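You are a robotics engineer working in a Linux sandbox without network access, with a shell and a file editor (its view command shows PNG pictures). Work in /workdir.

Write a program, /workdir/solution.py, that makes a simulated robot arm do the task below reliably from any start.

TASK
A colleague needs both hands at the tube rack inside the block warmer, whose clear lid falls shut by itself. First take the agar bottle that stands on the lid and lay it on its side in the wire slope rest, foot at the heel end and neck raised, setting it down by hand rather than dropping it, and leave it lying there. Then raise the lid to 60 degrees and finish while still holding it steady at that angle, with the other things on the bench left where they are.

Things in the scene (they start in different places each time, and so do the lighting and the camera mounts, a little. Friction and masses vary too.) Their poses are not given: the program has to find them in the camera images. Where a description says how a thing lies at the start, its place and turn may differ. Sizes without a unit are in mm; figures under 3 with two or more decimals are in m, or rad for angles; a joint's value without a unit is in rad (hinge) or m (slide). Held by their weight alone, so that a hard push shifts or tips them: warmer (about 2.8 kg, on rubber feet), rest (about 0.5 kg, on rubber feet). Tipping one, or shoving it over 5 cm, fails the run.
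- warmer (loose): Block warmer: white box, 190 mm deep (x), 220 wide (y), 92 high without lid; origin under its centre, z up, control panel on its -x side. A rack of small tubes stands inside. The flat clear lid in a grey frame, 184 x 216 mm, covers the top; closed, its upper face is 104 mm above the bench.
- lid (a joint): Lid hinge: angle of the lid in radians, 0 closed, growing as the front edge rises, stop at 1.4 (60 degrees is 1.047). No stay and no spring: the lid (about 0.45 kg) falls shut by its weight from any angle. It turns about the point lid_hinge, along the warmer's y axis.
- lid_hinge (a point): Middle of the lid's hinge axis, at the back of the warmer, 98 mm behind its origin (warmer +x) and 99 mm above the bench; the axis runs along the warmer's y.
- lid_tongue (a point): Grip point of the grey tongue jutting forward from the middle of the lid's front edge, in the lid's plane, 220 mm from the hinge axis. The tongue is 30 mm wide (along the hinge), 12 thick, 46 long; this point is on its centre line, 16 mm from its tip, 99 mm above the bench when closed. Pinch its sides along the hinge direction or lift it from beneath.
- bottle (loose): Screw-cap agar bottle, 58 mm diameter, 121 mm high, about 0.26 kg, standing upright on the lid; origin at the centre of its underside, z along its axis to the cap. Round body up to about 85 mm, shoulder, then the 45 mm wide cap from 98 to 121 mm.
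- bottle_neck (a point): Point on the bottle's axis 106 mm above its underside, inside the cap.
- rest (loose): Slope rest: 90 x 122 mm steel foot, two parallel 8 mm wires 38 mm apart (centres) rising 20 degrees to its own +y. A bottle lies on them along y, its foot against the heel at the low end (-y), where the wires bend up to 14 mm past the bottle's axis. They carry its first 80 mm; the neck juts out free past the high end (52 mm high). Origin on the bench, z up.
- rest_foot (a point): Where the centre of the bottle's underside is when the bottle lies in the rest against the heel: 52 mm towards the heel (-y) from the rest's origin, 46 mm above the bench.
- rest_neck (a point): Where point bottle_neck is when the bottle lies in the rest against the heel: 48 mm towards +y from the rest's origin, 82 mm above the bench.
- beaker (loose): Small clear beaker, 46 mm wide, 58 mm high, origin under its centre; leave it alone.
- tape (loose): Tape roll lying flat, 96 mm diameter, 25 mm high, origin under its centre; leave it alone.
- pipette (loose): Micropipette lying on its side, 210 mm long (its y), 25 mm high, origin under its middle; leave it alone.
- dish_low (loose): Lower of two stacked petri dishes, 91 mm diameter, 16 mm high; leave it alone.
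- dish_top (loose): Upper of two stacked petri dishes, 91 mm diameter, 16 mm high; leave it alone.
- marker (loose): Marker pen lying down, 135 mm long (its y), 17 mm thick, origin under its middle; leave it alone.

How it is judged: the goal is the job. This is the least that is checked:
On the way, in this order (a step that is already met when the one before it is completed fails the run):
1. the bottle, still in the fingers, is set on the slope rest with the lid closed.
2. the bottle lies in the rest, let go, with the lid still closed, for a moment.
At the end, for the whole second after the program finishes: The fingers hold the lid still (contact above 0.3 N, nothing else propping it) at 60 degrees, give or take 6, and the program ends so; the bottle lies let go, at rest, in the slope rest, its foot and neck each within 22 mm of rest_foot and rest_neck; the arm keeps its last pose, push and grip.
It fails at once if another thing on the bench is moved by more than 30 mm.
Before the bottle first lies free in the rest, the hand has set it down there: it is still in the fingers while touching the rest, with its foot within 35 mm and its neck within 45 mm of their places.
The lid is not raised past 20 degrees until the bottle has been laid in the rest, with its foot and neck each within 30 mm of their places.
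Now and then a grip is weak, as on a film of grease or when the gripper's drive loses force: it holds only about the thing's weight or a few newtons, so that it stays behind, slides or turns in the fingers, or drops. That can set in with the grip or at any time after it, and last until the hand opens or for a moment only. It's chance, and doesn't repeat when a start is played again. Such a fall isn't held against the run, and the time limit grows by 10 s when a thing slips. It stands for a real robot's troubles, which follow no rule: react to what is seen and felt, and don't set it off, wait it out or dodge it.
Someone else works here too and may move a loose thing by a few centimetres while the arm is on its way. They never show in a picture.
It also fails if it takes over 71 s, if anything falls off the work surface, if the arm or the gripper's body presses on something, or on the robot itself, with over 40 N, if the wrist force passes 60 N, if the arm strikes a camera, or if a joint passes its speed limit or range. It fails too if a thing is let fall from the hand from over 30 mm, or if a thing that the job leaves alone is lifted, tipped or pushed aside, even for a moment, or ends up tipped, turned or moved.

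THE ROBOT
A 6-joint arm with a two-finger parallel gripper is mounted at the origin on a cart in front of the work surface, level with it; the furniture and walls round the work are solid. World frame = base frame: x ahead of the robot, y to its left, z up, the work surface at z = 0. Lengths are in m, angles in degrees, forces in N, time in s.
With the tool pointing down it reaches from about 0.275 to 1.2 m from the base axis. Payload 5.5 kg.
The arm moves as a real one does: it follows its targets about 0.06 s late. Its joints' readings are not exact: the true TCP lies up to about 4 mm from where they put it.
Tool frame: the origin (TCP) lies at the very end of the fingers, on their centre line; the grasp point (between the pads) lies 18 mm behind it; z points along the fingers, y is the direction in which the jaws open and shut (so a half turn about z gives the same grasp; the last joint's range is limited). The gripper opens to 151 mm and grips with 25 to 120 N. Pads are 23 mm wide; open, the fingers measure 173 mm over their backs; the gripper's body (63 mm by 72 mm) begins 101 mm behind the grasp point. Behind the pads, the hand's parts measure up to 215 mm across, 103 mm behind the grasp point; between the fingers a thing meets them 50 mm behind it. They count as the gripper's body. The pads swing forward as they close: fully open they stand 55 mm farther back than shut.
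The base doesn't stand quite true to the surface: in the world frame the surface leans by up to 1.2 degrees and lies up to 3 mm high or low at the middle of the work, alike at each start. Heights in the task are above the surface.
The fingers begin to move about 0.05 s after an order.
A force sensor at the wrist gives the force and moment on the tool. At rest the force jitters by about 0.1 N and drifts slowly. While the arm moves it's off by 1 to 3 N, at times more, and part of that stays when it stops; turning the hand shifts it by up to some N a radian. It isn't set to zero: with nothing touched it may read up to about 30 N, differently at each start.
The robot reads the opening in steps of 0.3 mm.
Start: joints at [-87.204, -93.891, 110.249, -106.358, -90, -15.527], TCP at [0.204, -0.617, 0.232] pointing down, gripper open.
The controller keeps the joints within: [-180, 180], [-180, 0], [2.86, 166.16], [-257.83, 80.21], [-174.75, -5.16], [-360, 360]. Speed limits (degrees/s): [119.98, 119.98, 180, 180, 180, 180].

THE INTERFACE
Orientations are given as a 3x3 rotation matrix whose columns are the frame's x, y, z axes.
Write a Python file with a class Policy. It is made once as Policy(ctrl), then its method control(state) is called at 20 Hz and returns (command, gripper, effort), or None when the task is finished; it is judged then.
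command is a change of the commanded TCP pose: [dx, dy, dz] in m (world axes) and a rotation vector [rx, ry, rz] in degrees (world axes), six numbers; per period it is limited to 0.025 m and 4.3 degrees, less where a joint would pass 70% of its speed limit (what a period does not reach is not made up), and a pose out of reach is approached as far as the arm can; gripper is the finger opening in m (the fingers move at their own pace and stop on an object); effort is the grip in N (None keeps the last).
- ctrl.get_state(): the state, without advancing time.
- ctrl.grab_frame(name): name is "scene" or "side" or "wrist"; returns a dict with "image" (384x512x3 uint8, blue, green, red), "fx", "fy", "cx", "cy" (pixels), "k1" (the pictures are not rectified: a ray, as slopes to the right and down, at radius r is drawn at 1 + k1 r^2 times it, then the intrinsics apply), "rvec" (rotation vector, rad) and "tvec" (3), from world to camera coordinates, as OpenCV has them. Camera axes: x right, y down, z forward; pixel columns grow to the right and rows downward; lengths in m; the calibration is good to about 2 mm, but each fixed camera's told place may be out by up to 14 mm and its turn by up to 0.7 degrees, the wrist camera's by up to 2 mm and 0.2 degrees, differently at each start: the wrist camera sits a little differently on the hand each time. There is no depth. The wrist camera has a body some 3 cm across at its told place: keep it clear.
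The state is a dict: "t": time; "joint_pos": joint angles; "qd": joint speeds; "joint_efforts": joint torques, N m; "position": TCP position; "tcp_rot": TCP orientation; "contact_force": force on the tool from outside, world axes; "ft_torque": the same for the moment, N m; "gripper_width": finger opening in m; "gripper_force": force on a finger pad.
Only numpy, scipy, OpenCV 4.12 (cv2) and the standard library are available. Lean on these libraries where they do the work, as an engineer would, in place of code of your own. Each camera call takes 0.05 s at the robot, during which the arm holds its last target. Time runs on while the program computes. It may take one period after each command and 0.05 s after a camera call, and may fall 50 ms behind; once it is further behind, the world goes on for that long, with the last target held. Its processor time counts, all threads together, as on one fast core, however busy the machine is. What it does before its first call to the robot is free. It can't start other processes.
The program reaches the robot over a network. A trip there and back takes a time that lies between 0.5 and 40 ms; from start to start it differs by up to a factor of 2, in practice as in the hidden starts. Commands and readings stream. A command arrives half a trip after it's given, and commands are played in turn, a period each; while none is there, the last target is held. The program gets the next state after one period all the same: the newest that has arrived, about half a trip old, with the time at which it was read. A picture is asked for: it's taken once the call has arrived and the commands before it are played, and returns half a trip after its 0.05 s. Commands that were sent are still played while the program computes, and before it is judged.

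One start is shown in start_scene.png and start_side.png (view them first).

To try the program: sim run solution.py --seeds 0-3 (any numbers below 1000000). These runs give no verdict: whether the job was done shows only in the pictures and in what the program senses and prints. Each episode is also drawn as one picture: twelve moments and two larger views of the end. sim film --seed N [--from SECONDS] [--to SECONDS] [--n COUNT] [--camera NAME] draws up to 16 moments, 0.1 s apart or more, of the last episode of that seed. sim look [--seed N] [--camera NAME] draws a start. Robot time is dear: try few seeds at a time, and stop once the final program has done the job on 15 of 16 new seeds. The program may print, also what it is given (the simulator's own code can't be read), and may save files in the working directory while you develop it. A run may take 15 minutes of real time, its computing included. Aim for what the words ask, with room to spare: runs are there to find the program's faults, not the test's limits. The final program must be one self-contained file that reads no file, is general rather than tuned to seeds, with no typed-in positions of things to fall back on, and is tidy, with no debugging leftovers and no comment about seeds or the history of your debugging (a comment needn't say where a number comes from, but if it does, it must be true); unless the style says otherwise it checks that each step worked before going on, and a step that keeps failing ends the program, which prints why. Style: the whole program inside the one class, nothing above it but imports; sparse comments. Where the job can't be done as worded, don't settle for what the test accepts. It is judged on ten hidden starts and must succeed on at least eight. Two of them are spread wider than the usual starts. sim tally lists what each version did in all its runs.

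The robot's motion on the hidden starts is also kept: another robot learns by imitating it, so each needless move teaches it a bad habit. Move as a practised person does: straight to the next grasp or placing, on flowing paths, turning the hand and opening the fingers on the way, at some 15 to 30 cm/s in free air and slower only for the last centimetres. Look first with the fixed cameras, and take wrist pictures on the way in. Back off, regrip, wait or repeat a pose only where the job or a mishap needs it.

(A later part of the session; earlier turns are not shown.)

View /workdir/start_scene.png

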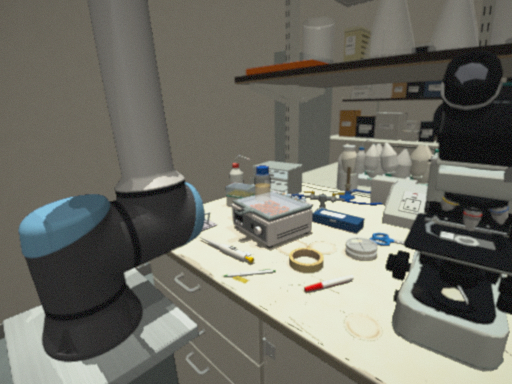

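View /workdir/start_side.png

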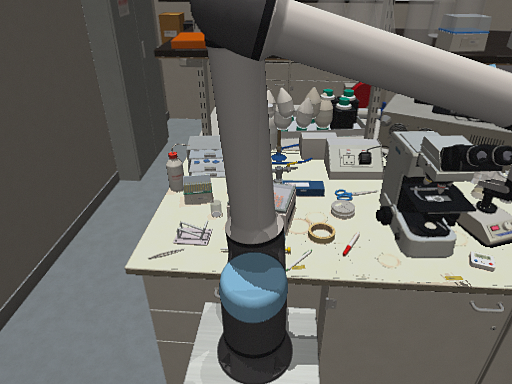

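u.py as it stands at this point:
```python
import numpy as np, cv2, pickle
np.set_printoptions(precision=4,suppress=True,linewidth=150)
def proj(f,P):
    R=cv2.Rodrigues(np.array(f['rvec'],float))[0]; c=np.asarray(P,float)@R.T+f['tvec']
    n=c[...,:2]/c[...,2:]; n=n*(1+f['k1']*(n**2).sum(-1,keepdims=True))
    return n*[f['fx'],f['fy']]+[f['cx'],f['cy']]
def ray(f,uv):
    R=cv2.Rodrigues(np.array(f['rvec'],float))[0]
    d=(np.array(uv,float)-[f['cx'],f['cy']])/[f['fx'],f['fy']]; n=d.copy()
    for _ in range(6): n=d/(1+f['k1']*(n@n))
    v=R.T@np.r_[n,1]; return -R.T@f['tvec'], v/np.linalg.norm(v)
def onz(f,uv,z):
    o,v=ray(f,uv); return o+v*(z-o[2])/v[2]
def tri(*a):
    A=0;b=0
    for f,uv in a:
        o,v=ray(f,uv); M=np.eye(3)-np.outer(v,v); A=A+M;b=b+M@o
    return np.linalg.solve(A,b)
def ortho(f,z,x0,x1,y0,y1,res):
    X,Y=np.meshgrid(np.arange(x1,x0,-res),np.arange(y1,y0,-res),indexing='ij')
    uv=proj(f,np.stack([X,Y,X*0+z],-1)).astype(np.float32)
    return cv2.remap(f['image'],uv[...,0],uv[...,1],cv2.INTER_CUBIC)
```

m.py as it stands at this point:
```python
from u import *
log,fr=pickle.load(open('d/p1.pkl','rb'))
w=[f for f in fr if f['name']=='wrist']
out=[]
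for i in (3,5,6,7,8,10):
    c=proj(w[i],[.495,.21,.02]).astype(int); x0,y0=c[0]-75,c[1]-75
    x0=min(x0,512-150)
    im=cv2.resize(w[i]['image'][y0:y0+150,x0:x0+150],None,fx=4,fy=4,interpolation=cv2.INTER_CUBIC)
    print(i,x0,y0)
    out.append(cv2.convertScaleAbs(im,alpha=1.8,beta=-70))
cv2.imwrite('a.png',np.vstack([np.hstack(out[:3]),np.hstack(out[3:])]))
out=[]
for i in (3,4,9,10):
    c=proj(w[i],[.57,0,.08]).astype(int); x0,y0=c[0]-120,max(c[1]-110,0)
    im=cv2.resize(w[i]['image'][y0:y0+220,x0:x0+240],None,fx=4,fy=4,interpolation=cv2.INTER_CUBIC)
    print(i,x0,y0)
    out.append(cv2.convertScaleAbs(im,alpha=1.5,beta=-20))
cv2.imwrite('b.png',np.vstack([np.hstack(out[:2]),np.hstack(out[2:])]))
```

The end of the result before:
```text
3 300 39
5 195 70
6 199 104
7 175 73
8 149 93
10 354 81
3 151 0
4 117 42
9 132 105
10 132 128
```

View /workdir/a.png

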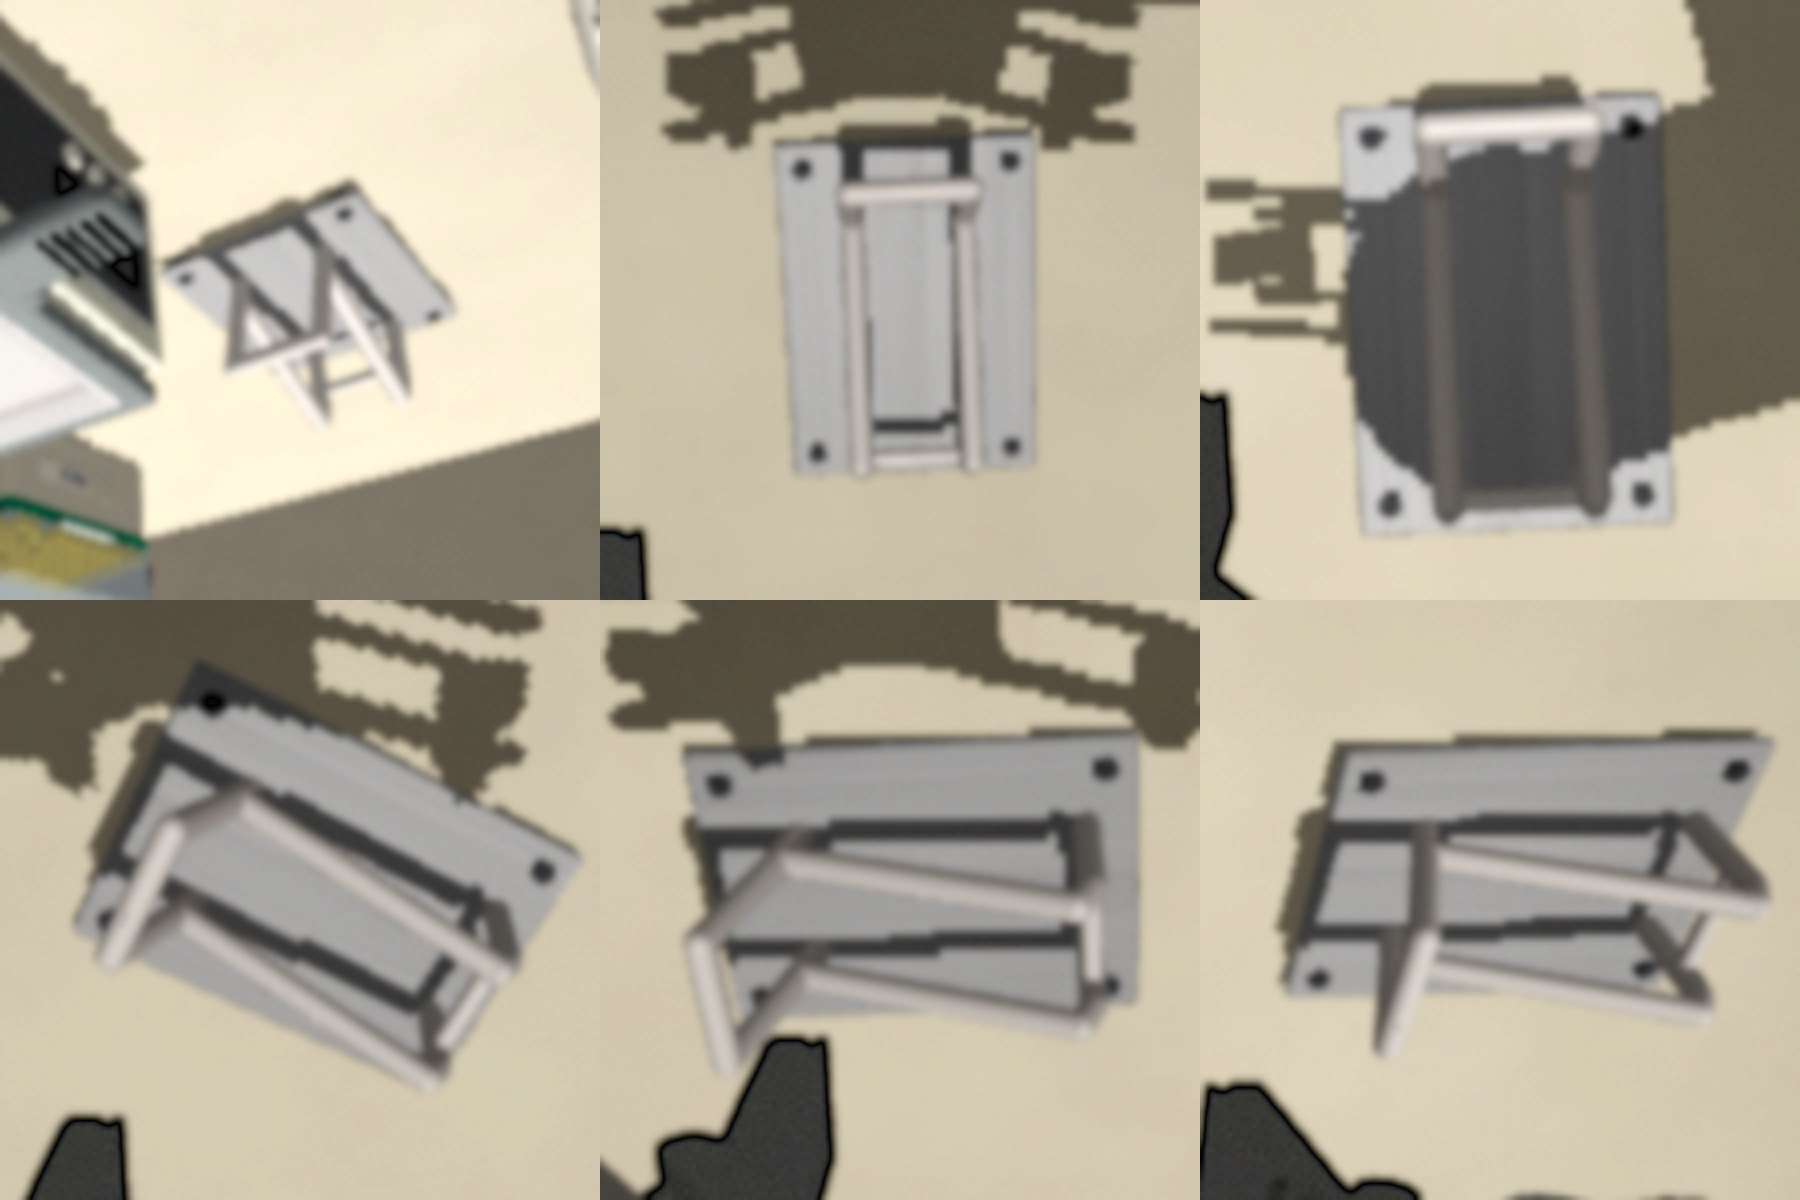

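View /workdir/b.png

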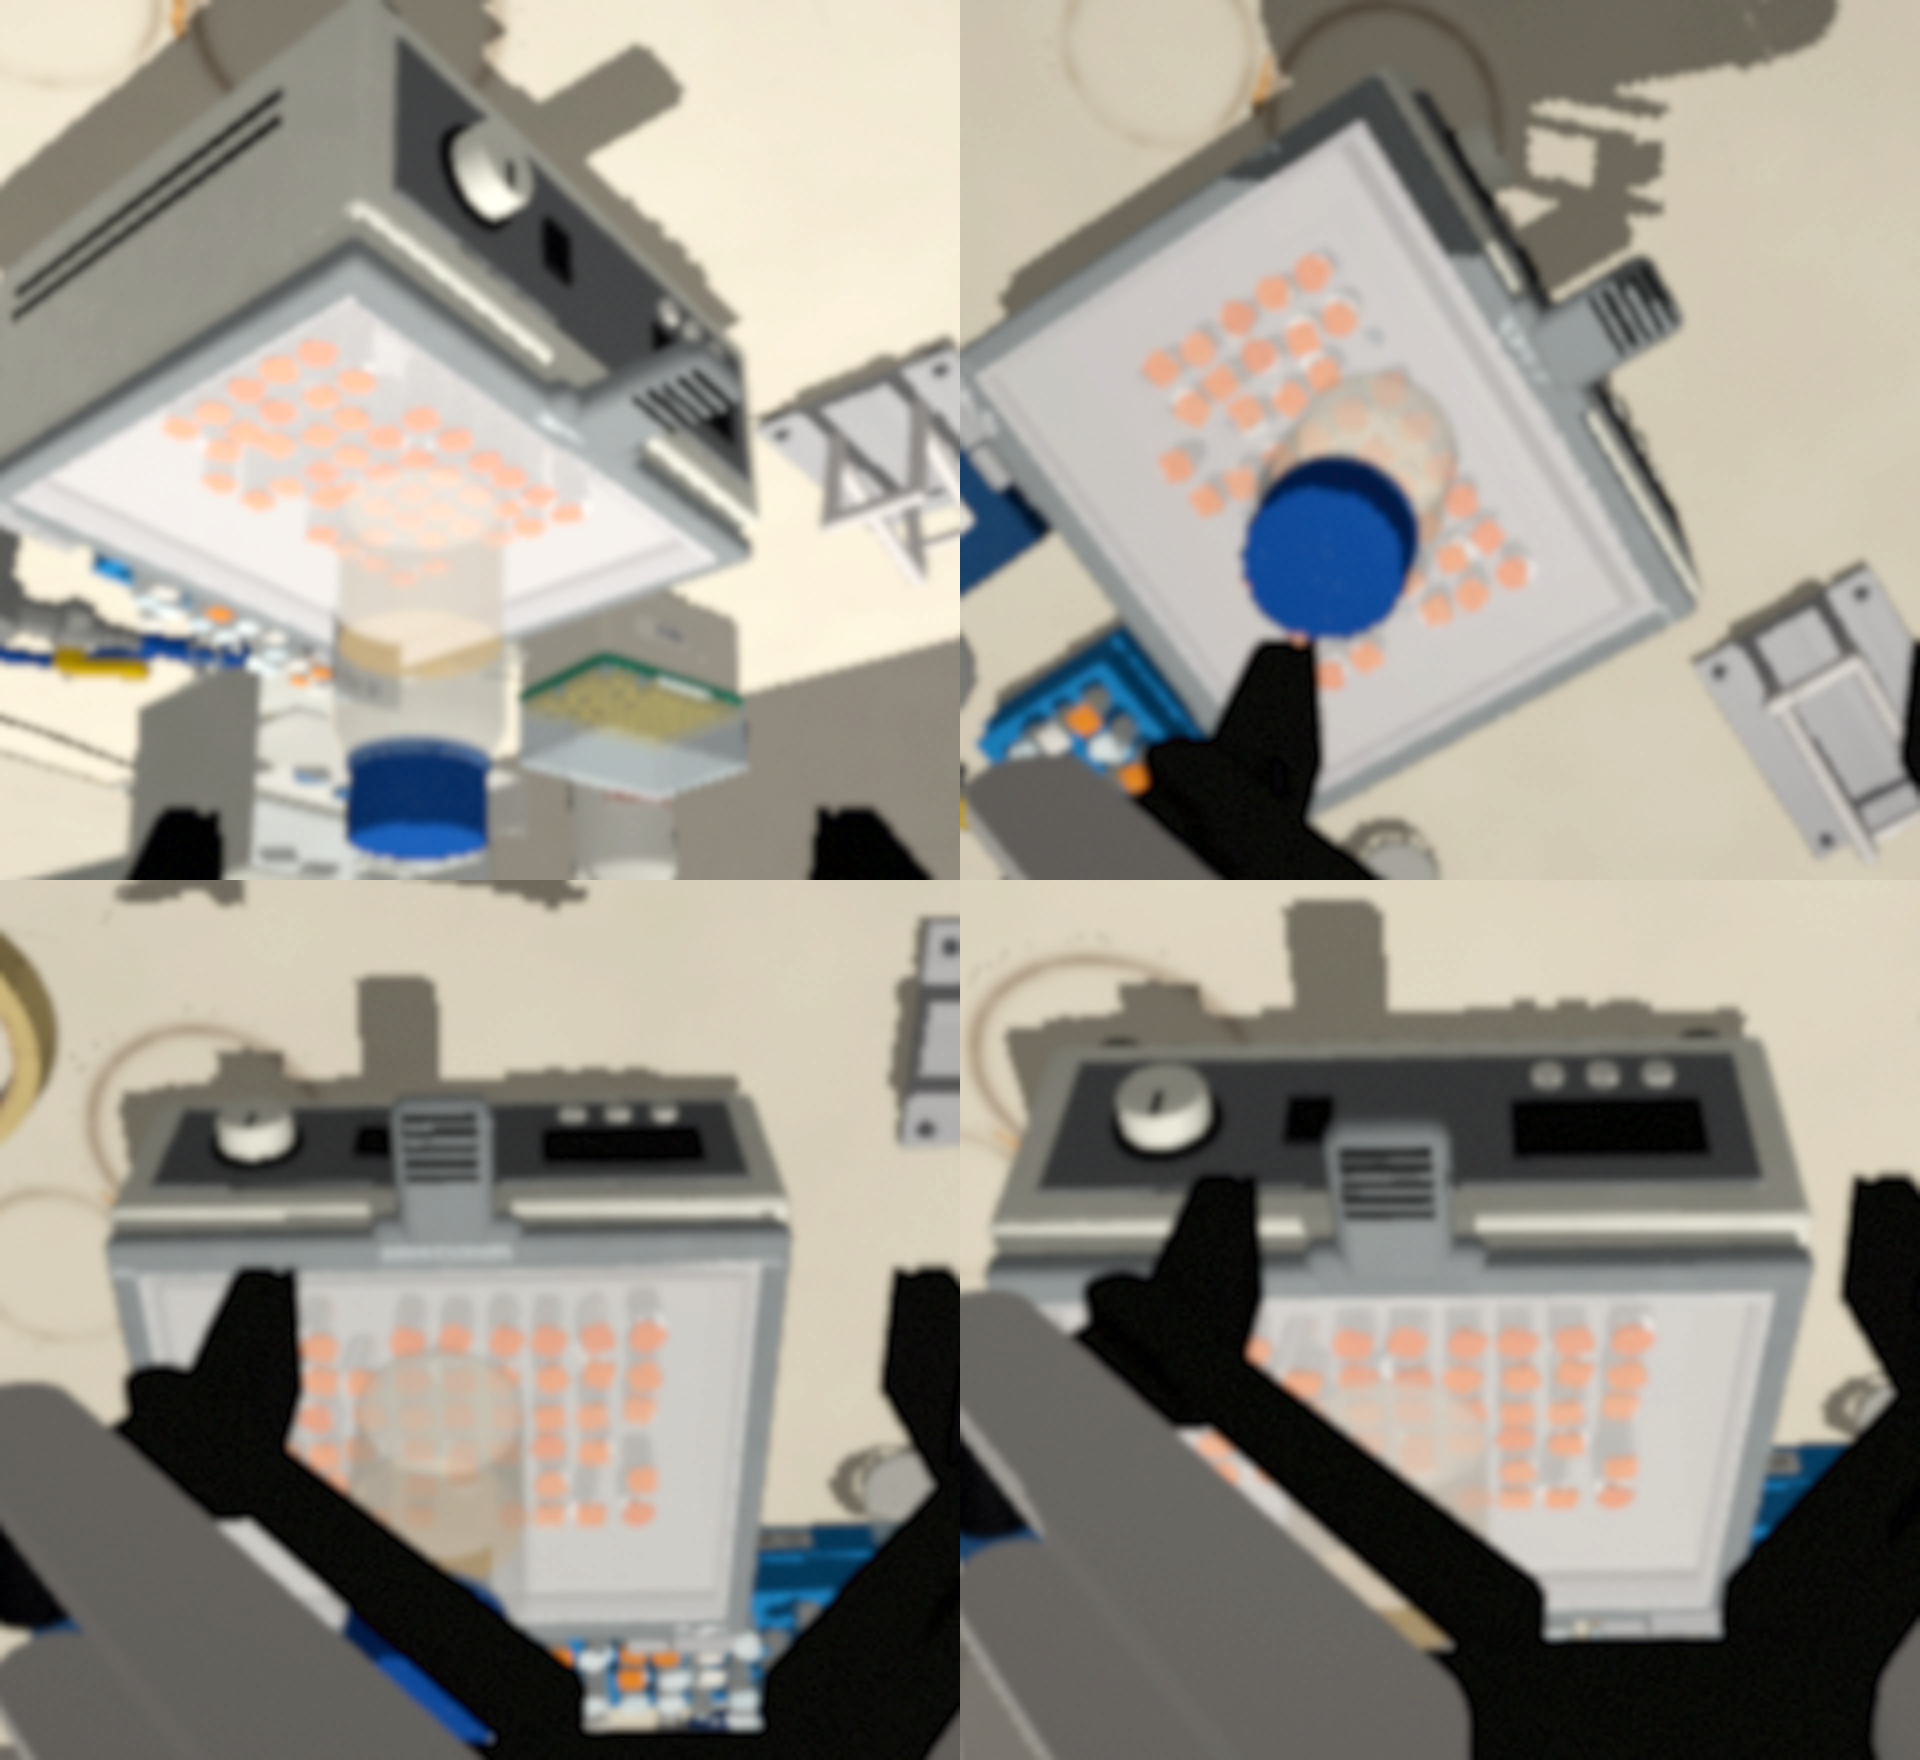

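```bash
cd /workdir; cat > m.py <<'E'
from u import *
log,fr=pickle.load(open('d/p1.pkl','rb'))
w=[f for f in fr if f['name']=='wrist']
off={3:(300,39,0,0),5:(195,70,600,0),6:(199,104,1200,0),7:(175,73,0,600),8:(149,93,600,600),10:(354,81,1200,600)}
def T(d):
    a=[(w[i],(off[i][0]+(u-off[i][2]+.5)/4-.5,off[i][1]+(v-off[i][3]+.5)/4-.5)) for i,(u,v) in d.items()]
    P=tri(*a); return P,np.round([np.linalg.norm(proj(f,P)-uv) for f,uv in a],1)
F=dict(s1={3:(185,278),5:(801,168),6:(1371,137),10:(1318,979)},s2={3:(345,214),5:(1010,160),6:(1632,127),7:(212,702),8:(719,785),10:(1372,782)},
s3={5:(818,452),6:(1389,503),10:(1645,969)},s4={3:(434,315),5:(1011,446),6:(1643,494),7:(542,872),8:(1105,768),10:(1736,770)},
c2={3:(353,185),5:(1034,135),6:(1659,96),7:(198,663),8:(684,747),10:(1339,745)},c4={3:(455,312),5:(1034,464),6:(1673,521),7:(580,858),8:(1137,735),10:(1772,741)},
h1={3:(232,365),5:(850,197),6:(1428,128),7:(108,958),8:(727,1063),10:(1386,1045)},h2={3:(320,342),5:(970,191),6:(1588,123),7:(172,828),8:(698,946),10:(1425,938)},
k1={7:(188,922),8:(808,975)},k2={7:(243,808),8:(792,860),10:(1428,855)},
e1={5:(862,468),6:(1448,510),7:(436,1081),8:(1085,1027),10:(1705,1014)},e2={5:(971,463),6:(1596,505),7:(507,972),8:(1090,910),10:(1758,903)},
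l2={8:(1084,822),10:(1696,822),7:(495,910)})
P={k:T(v) for k,v in F.items()}
c=np.mean([P[k][0] for k in ('s1','s2','s3','s4')],0); d=P['s3'][0]+P['s4'][0]-P['s1'][0]-P['s2'][0]; a=np.arctan2(-d[0],d[1]); print(c,np.degrees(a))
R=cv2.Rodrigues(np.array([0,0,a]))[0]
for k in P: print(k,(R.T@(P[k][0]-[c[0],c[1],0])*1000).round(1),P[k][1])
off={3:(151,0,0,0),4:(117,42,960,0),9:(132,105,0,880),10:(132,128,960,880)}
F=dict(i1={3:(351,294),4:(1362,120),9:(138,1274)},i2={3:(718,556),4:(1668,608),9:(762,1262),10:(1774,1292)},i3={3:(12,497),4:(975,378)},
o1={3:(353,255),4:(1384,76),9:(108,1250)},o2={3:(750,550),4:(1697,606),9:(790,1238),10:(1812,1263)},
p1={3:(394,190),9:(152,1186),10:(1040,1190)},p2={3:(399,35),9:(187,1109),10:(1081,1063)},p3={9:(748,1174),10:(1762,1178),3:(750,490)},p4={9:(720,1100),10:(1730,1052)},
d1={9:(543,1161),10:(1514,1157)},d2={9:(704,1158),10:(1707,1154)},d3={9:(543,1130),10:(1512,1102)},
r1={3:(636,398),4:(1592,296),9:(404,1180),10:(1343,1216)},r2={3:(677,434),4:(1628,354),9:(478,1179),10:(1434,1215)},r3={3:(695,369),4:(1642,264),9:(402,1115),10:(1340,1153)},
t1={4:(1648,255),9:(390,1102),10:(1326,1136)},t2={4:(1684,320),9:(491,1100),10:(1448,1134)},
kn={3:(500,165),9:(255,1120),10:(1162,1098)},cap={3:(418,842),4:(1326,560)})
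P={k:T(v) for k,v in F.items()}
d=P['i2'][0]-P['i1'][0]; a=np.arctan2(-d[0],d[1]); R=cv2.Rodrigues(np.array([0,0,a]))[0]
c=(P['t1'][0]+P['t2'][0])/2+R@[.138,0,0]; print(c,np.degrees(a))
for k in P: print(k,(R.T@(P[k][0]-[c[0],c[1],0])*1000).round(1),P[k][1])
def plane(f,o,ex,ey,nx,ny):
    X,Y=np.meshgrid(np.arange(nx),np.arange(ny)); Q=(np.array(o)+X[...,None]*np.array(ex)+Y[...,None]*np.array(ey))/1000
    uv=proj(f,Q@R.T+[c[0],c[1],0]).astype(np.float32); return cv2.convertScaleAbs(cv2.remap(f['image'],uv[...,0],uv[...,1],cv2.INTER_CUBIC),alpha=1.5)
top=np.hstack([plane(w[i],[150,150,104],[0,-.5,0],[-.5,0,0],600,600) for i in (3,4,9)])
fro=np.hstack([plane(w[i],[-95,150,130],[0,-.5,0],[0,0,-.5],600,300) for i in (3,10,11)])
sid=np.hstack([plane(w[i],[-150,s,130],[.5,0,0],[0,0,-.5],600,300) for i,s in ((3,-110),(2,-110),(6,110))])
cv2.imwrite('a.png',np.vstack([top,fro,sid]))
E
python3 m.py
```

View /workdir/a.png

```text
[0.4926 0.2149 0.0138] 2.582310577607656
s1 [ 35.8 -51.8  13.3] [0.8 0.5 0.6 1.3]
s2 [-35.8 -51.6  14.8] [0.4 0.4 0.5 0.4 1.  1.4]
s3 [35.7 51.9 11.8] [0.2 0.8 0.8]
s4 [-35.7  51.4  15.1] [0.4 0.1 0.3 0.7 0.6 1.7]
c2 [-43.9 -59.9   9.3] [0.5 0.6 0.3 1.9 0.5 2.1]
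c4 [-43.8  59.6  13.1] [0.6 0.5 0.4 0.8 0.6 1.4]
h1 [ 20.2 -50.1  63.3] [0.1 1.  0.5 1.2 1.  1.8]
h2 [-17.9 -49.8  65.5] [1.  0.3 0.7 0.6 0.9 2.4]
k1 [ 18.5 -33.   29.2] [0.3 0.3]
k2 [-15.8 -33.2  21.8] [0.5 0.9 1.1]
e1 [19.5 44.  54.2] [0.6 0.6 0.6 1.1 0.9]
e2 [-17.4  44.9  52.7] [1.  0.4 0.2 2.4 1.4]
l2 [-19.5  45.7  14.8] [0.5 1.2 0.7]
[ 0.611  -0.0084  0.1068] 1.6029820988881098
i1 [-81.3 -98.  107.5] [0.1 0.2 0.2]
i2 [-81.3  97.5 108.2] [0.8 1.3 0.5 0.9]
i3 [ 79.1 -99.5 106.8] [0.4 0.5]
o1 [ -92.3 -106.3  107.1] [1.6 1.9 1.6]
o2 [-90.  105.3 106.1] [0.6 1.1 1.5 0.7]
p1 [-96.7 -96.9  80. ] [1.1 0.6 0.4]
p2 [-98.  -96.9  25.6] [0.8 0.6 0.2]
p3 [-98.3  95.7  85.1] [0.7 1.8 1.9]
p4 [-97.8  95.7  27.3] [0.5 0.6]
d1 [-99.5  30.7  73.2] [0.2 0.3]
d2 [-99.1  83.   73.3] [0.1 0.1]
d3 [-98.3  31.2  48.7] [0. 0.]
r1 [-115.2  -11.7  111. ] [0.3 0.6 0.5 0.6]
r2 [-115.8   10.5  112.5] [0.6 0.4 0.5 0.9]
r3 [-134.9  -11.2  109.6] [0.4 0.8 0.3 1. ]
t1 [-138.4  -13.8  107.7] [0.2 0.6 0.4]
t2 [-137.6   13.8  106. ] [1.5 0.9 1.3]
kn [-108.4  -65.6   56.6] [0.9 0.3 0.5]
cap [-25.4  -7.9 229.6] [0.3 0.3]
```

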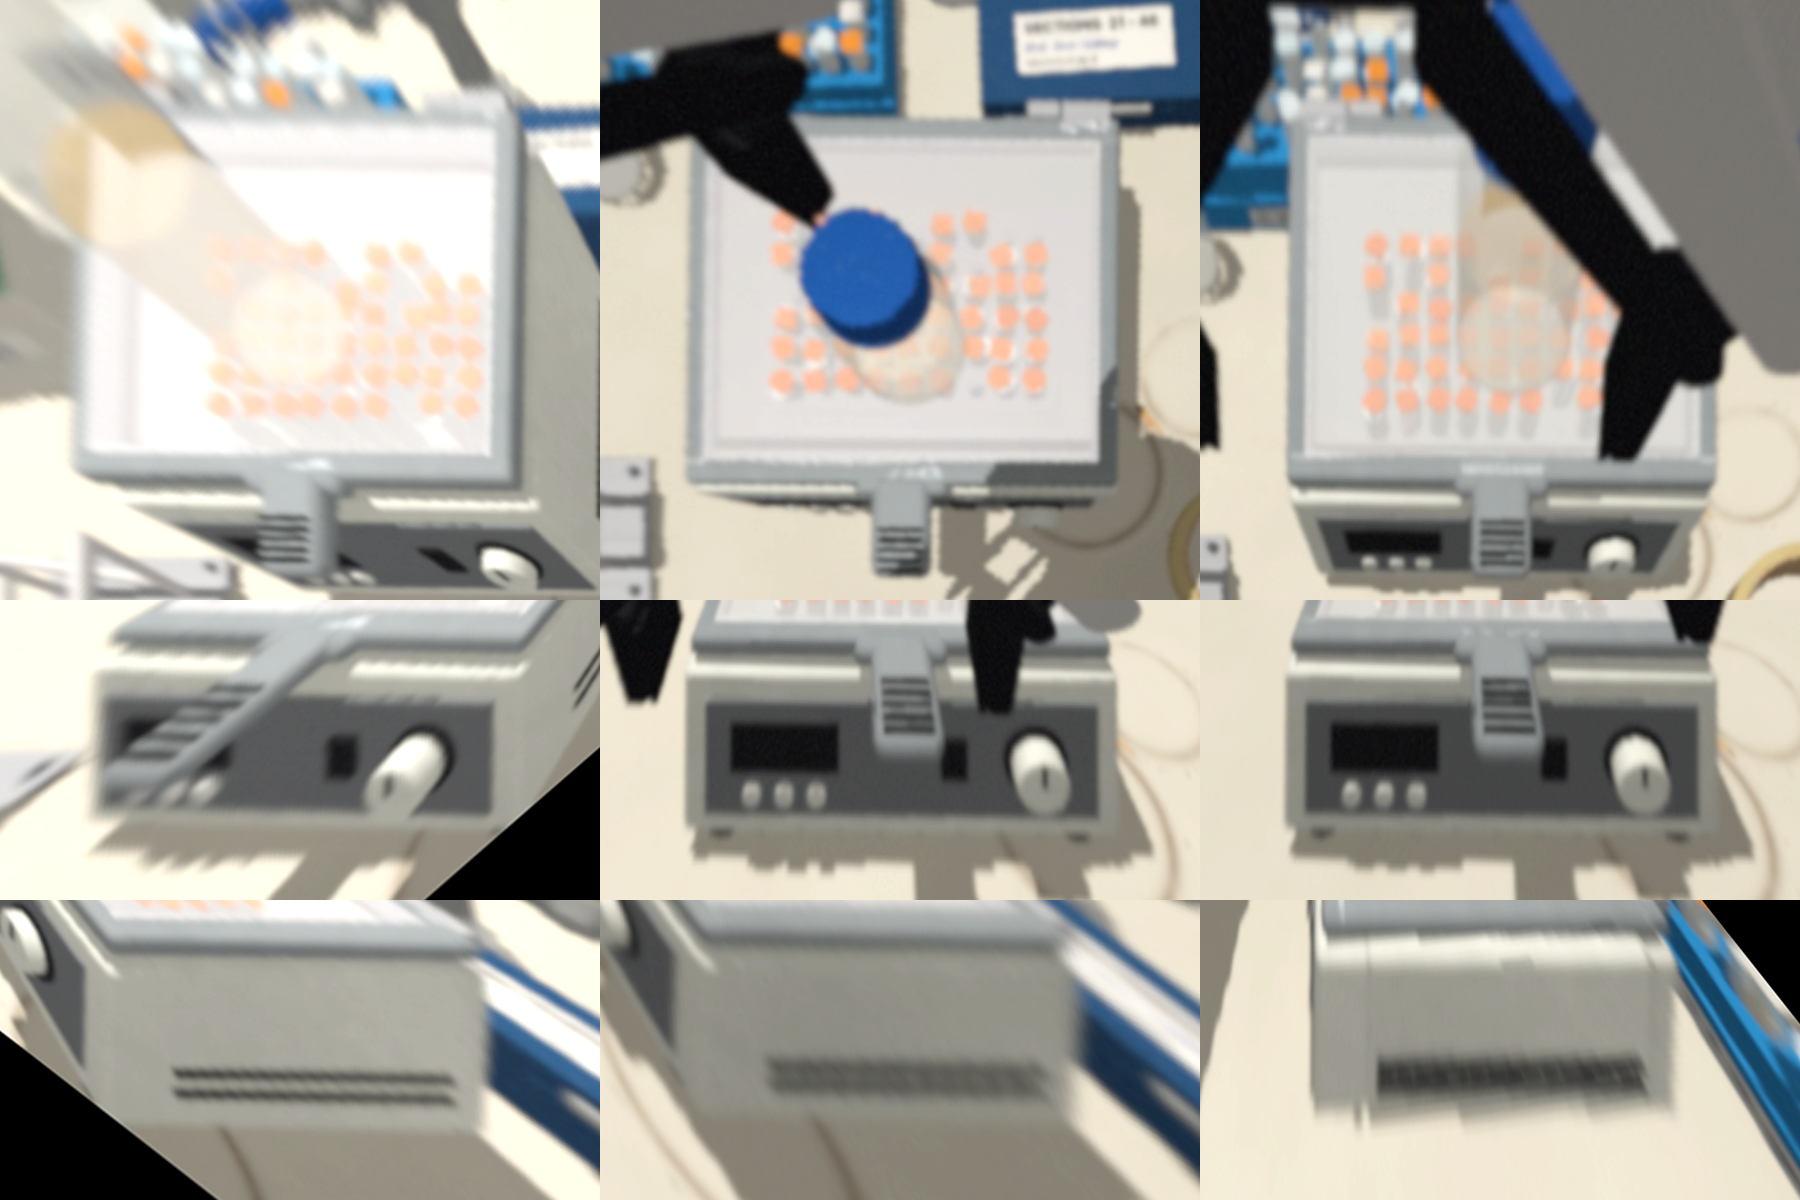

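```bash
cd /workdir; cat > p2.py <<'E'
import pickle,glob
class Policy:
    def __init__(s,ctrl): s.c=ctrl
    def control(s,st):
        out={n:s.c.grab_frame(n) for n in ('scene','side')}
        k='%06d'%int(abs(out['scene']['tvec'][0])*1e6); print(k)
        pickle.dump(out,open('d/s_%s.pkl'%k,'wb'))
E
time sim run p2.py --seeds 1-16 | grep -v peaks | paste - - - ; cat > m.py <<'E'
from u import *
import glob
fs=[pickle.load(open(f,'rb')) for f in sorted(glob.glob('d/s_*'))]
a=[cv2.resize(f['side']['image'][140:270,130:360],None,fx=2.2,fy=2.2,interpolation=cv2.INTER_CUBIC) for f in fs]
b=[cv2.resize(f['scene']['image'][145:275,150:380],None,fx=2.2,fy=2.2,interpolation=cv2.INTER_CUBIC) for f in fs]
cv2.imwrite('a.png',np.vstack([np.hstack(a[i:i+4]) for i in range(0,16,4)]))
cv2.imwrite('b.png',np.vstack([np.hstack(b[i:i+4]) for i in range(0,16,4)]))
E
python3 m.py
```

View /workdir/a.png

View /workdir/b.png

```text
seed 1: ran (1.41 s)	  printed:	    357150
seed 2: ran (1.41 s)	  printed:	    350865
seed 3: ran (1.41 s)	  printed:	    346849
seed 4: ran (1.41 s)	  printed:	    350620
seed 5: ran (1.41 s)	  printed:	    344909
seed 6: ran (1.41 s)	  printed:	    341728
seed 7: ran (1.41 s)	  printed:	    348436
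seed 8: ran (1.41 s)	  printed:	    360682
seed 9: ran (1.41 s)	  printed:	    336199
seed 10: ran (1.41 s)	  printed:	    352436
seed 11: ran (1.41 s)	  printed:	    335297
seed 12: ran (1.41 s)	  printed:	    351126
seed 13: ran (1.41 s)	  printed:	    353415
seed 14: ran (1.42 s)	  printed:	    345205
seed 15: ran (1.41 s)	  printed:	    354700
seed 16: ran (1.41 s)	  printed:	    351380
16 run		

real	0m59.687s
user	0m0.081s
sys	0m0.047s
```

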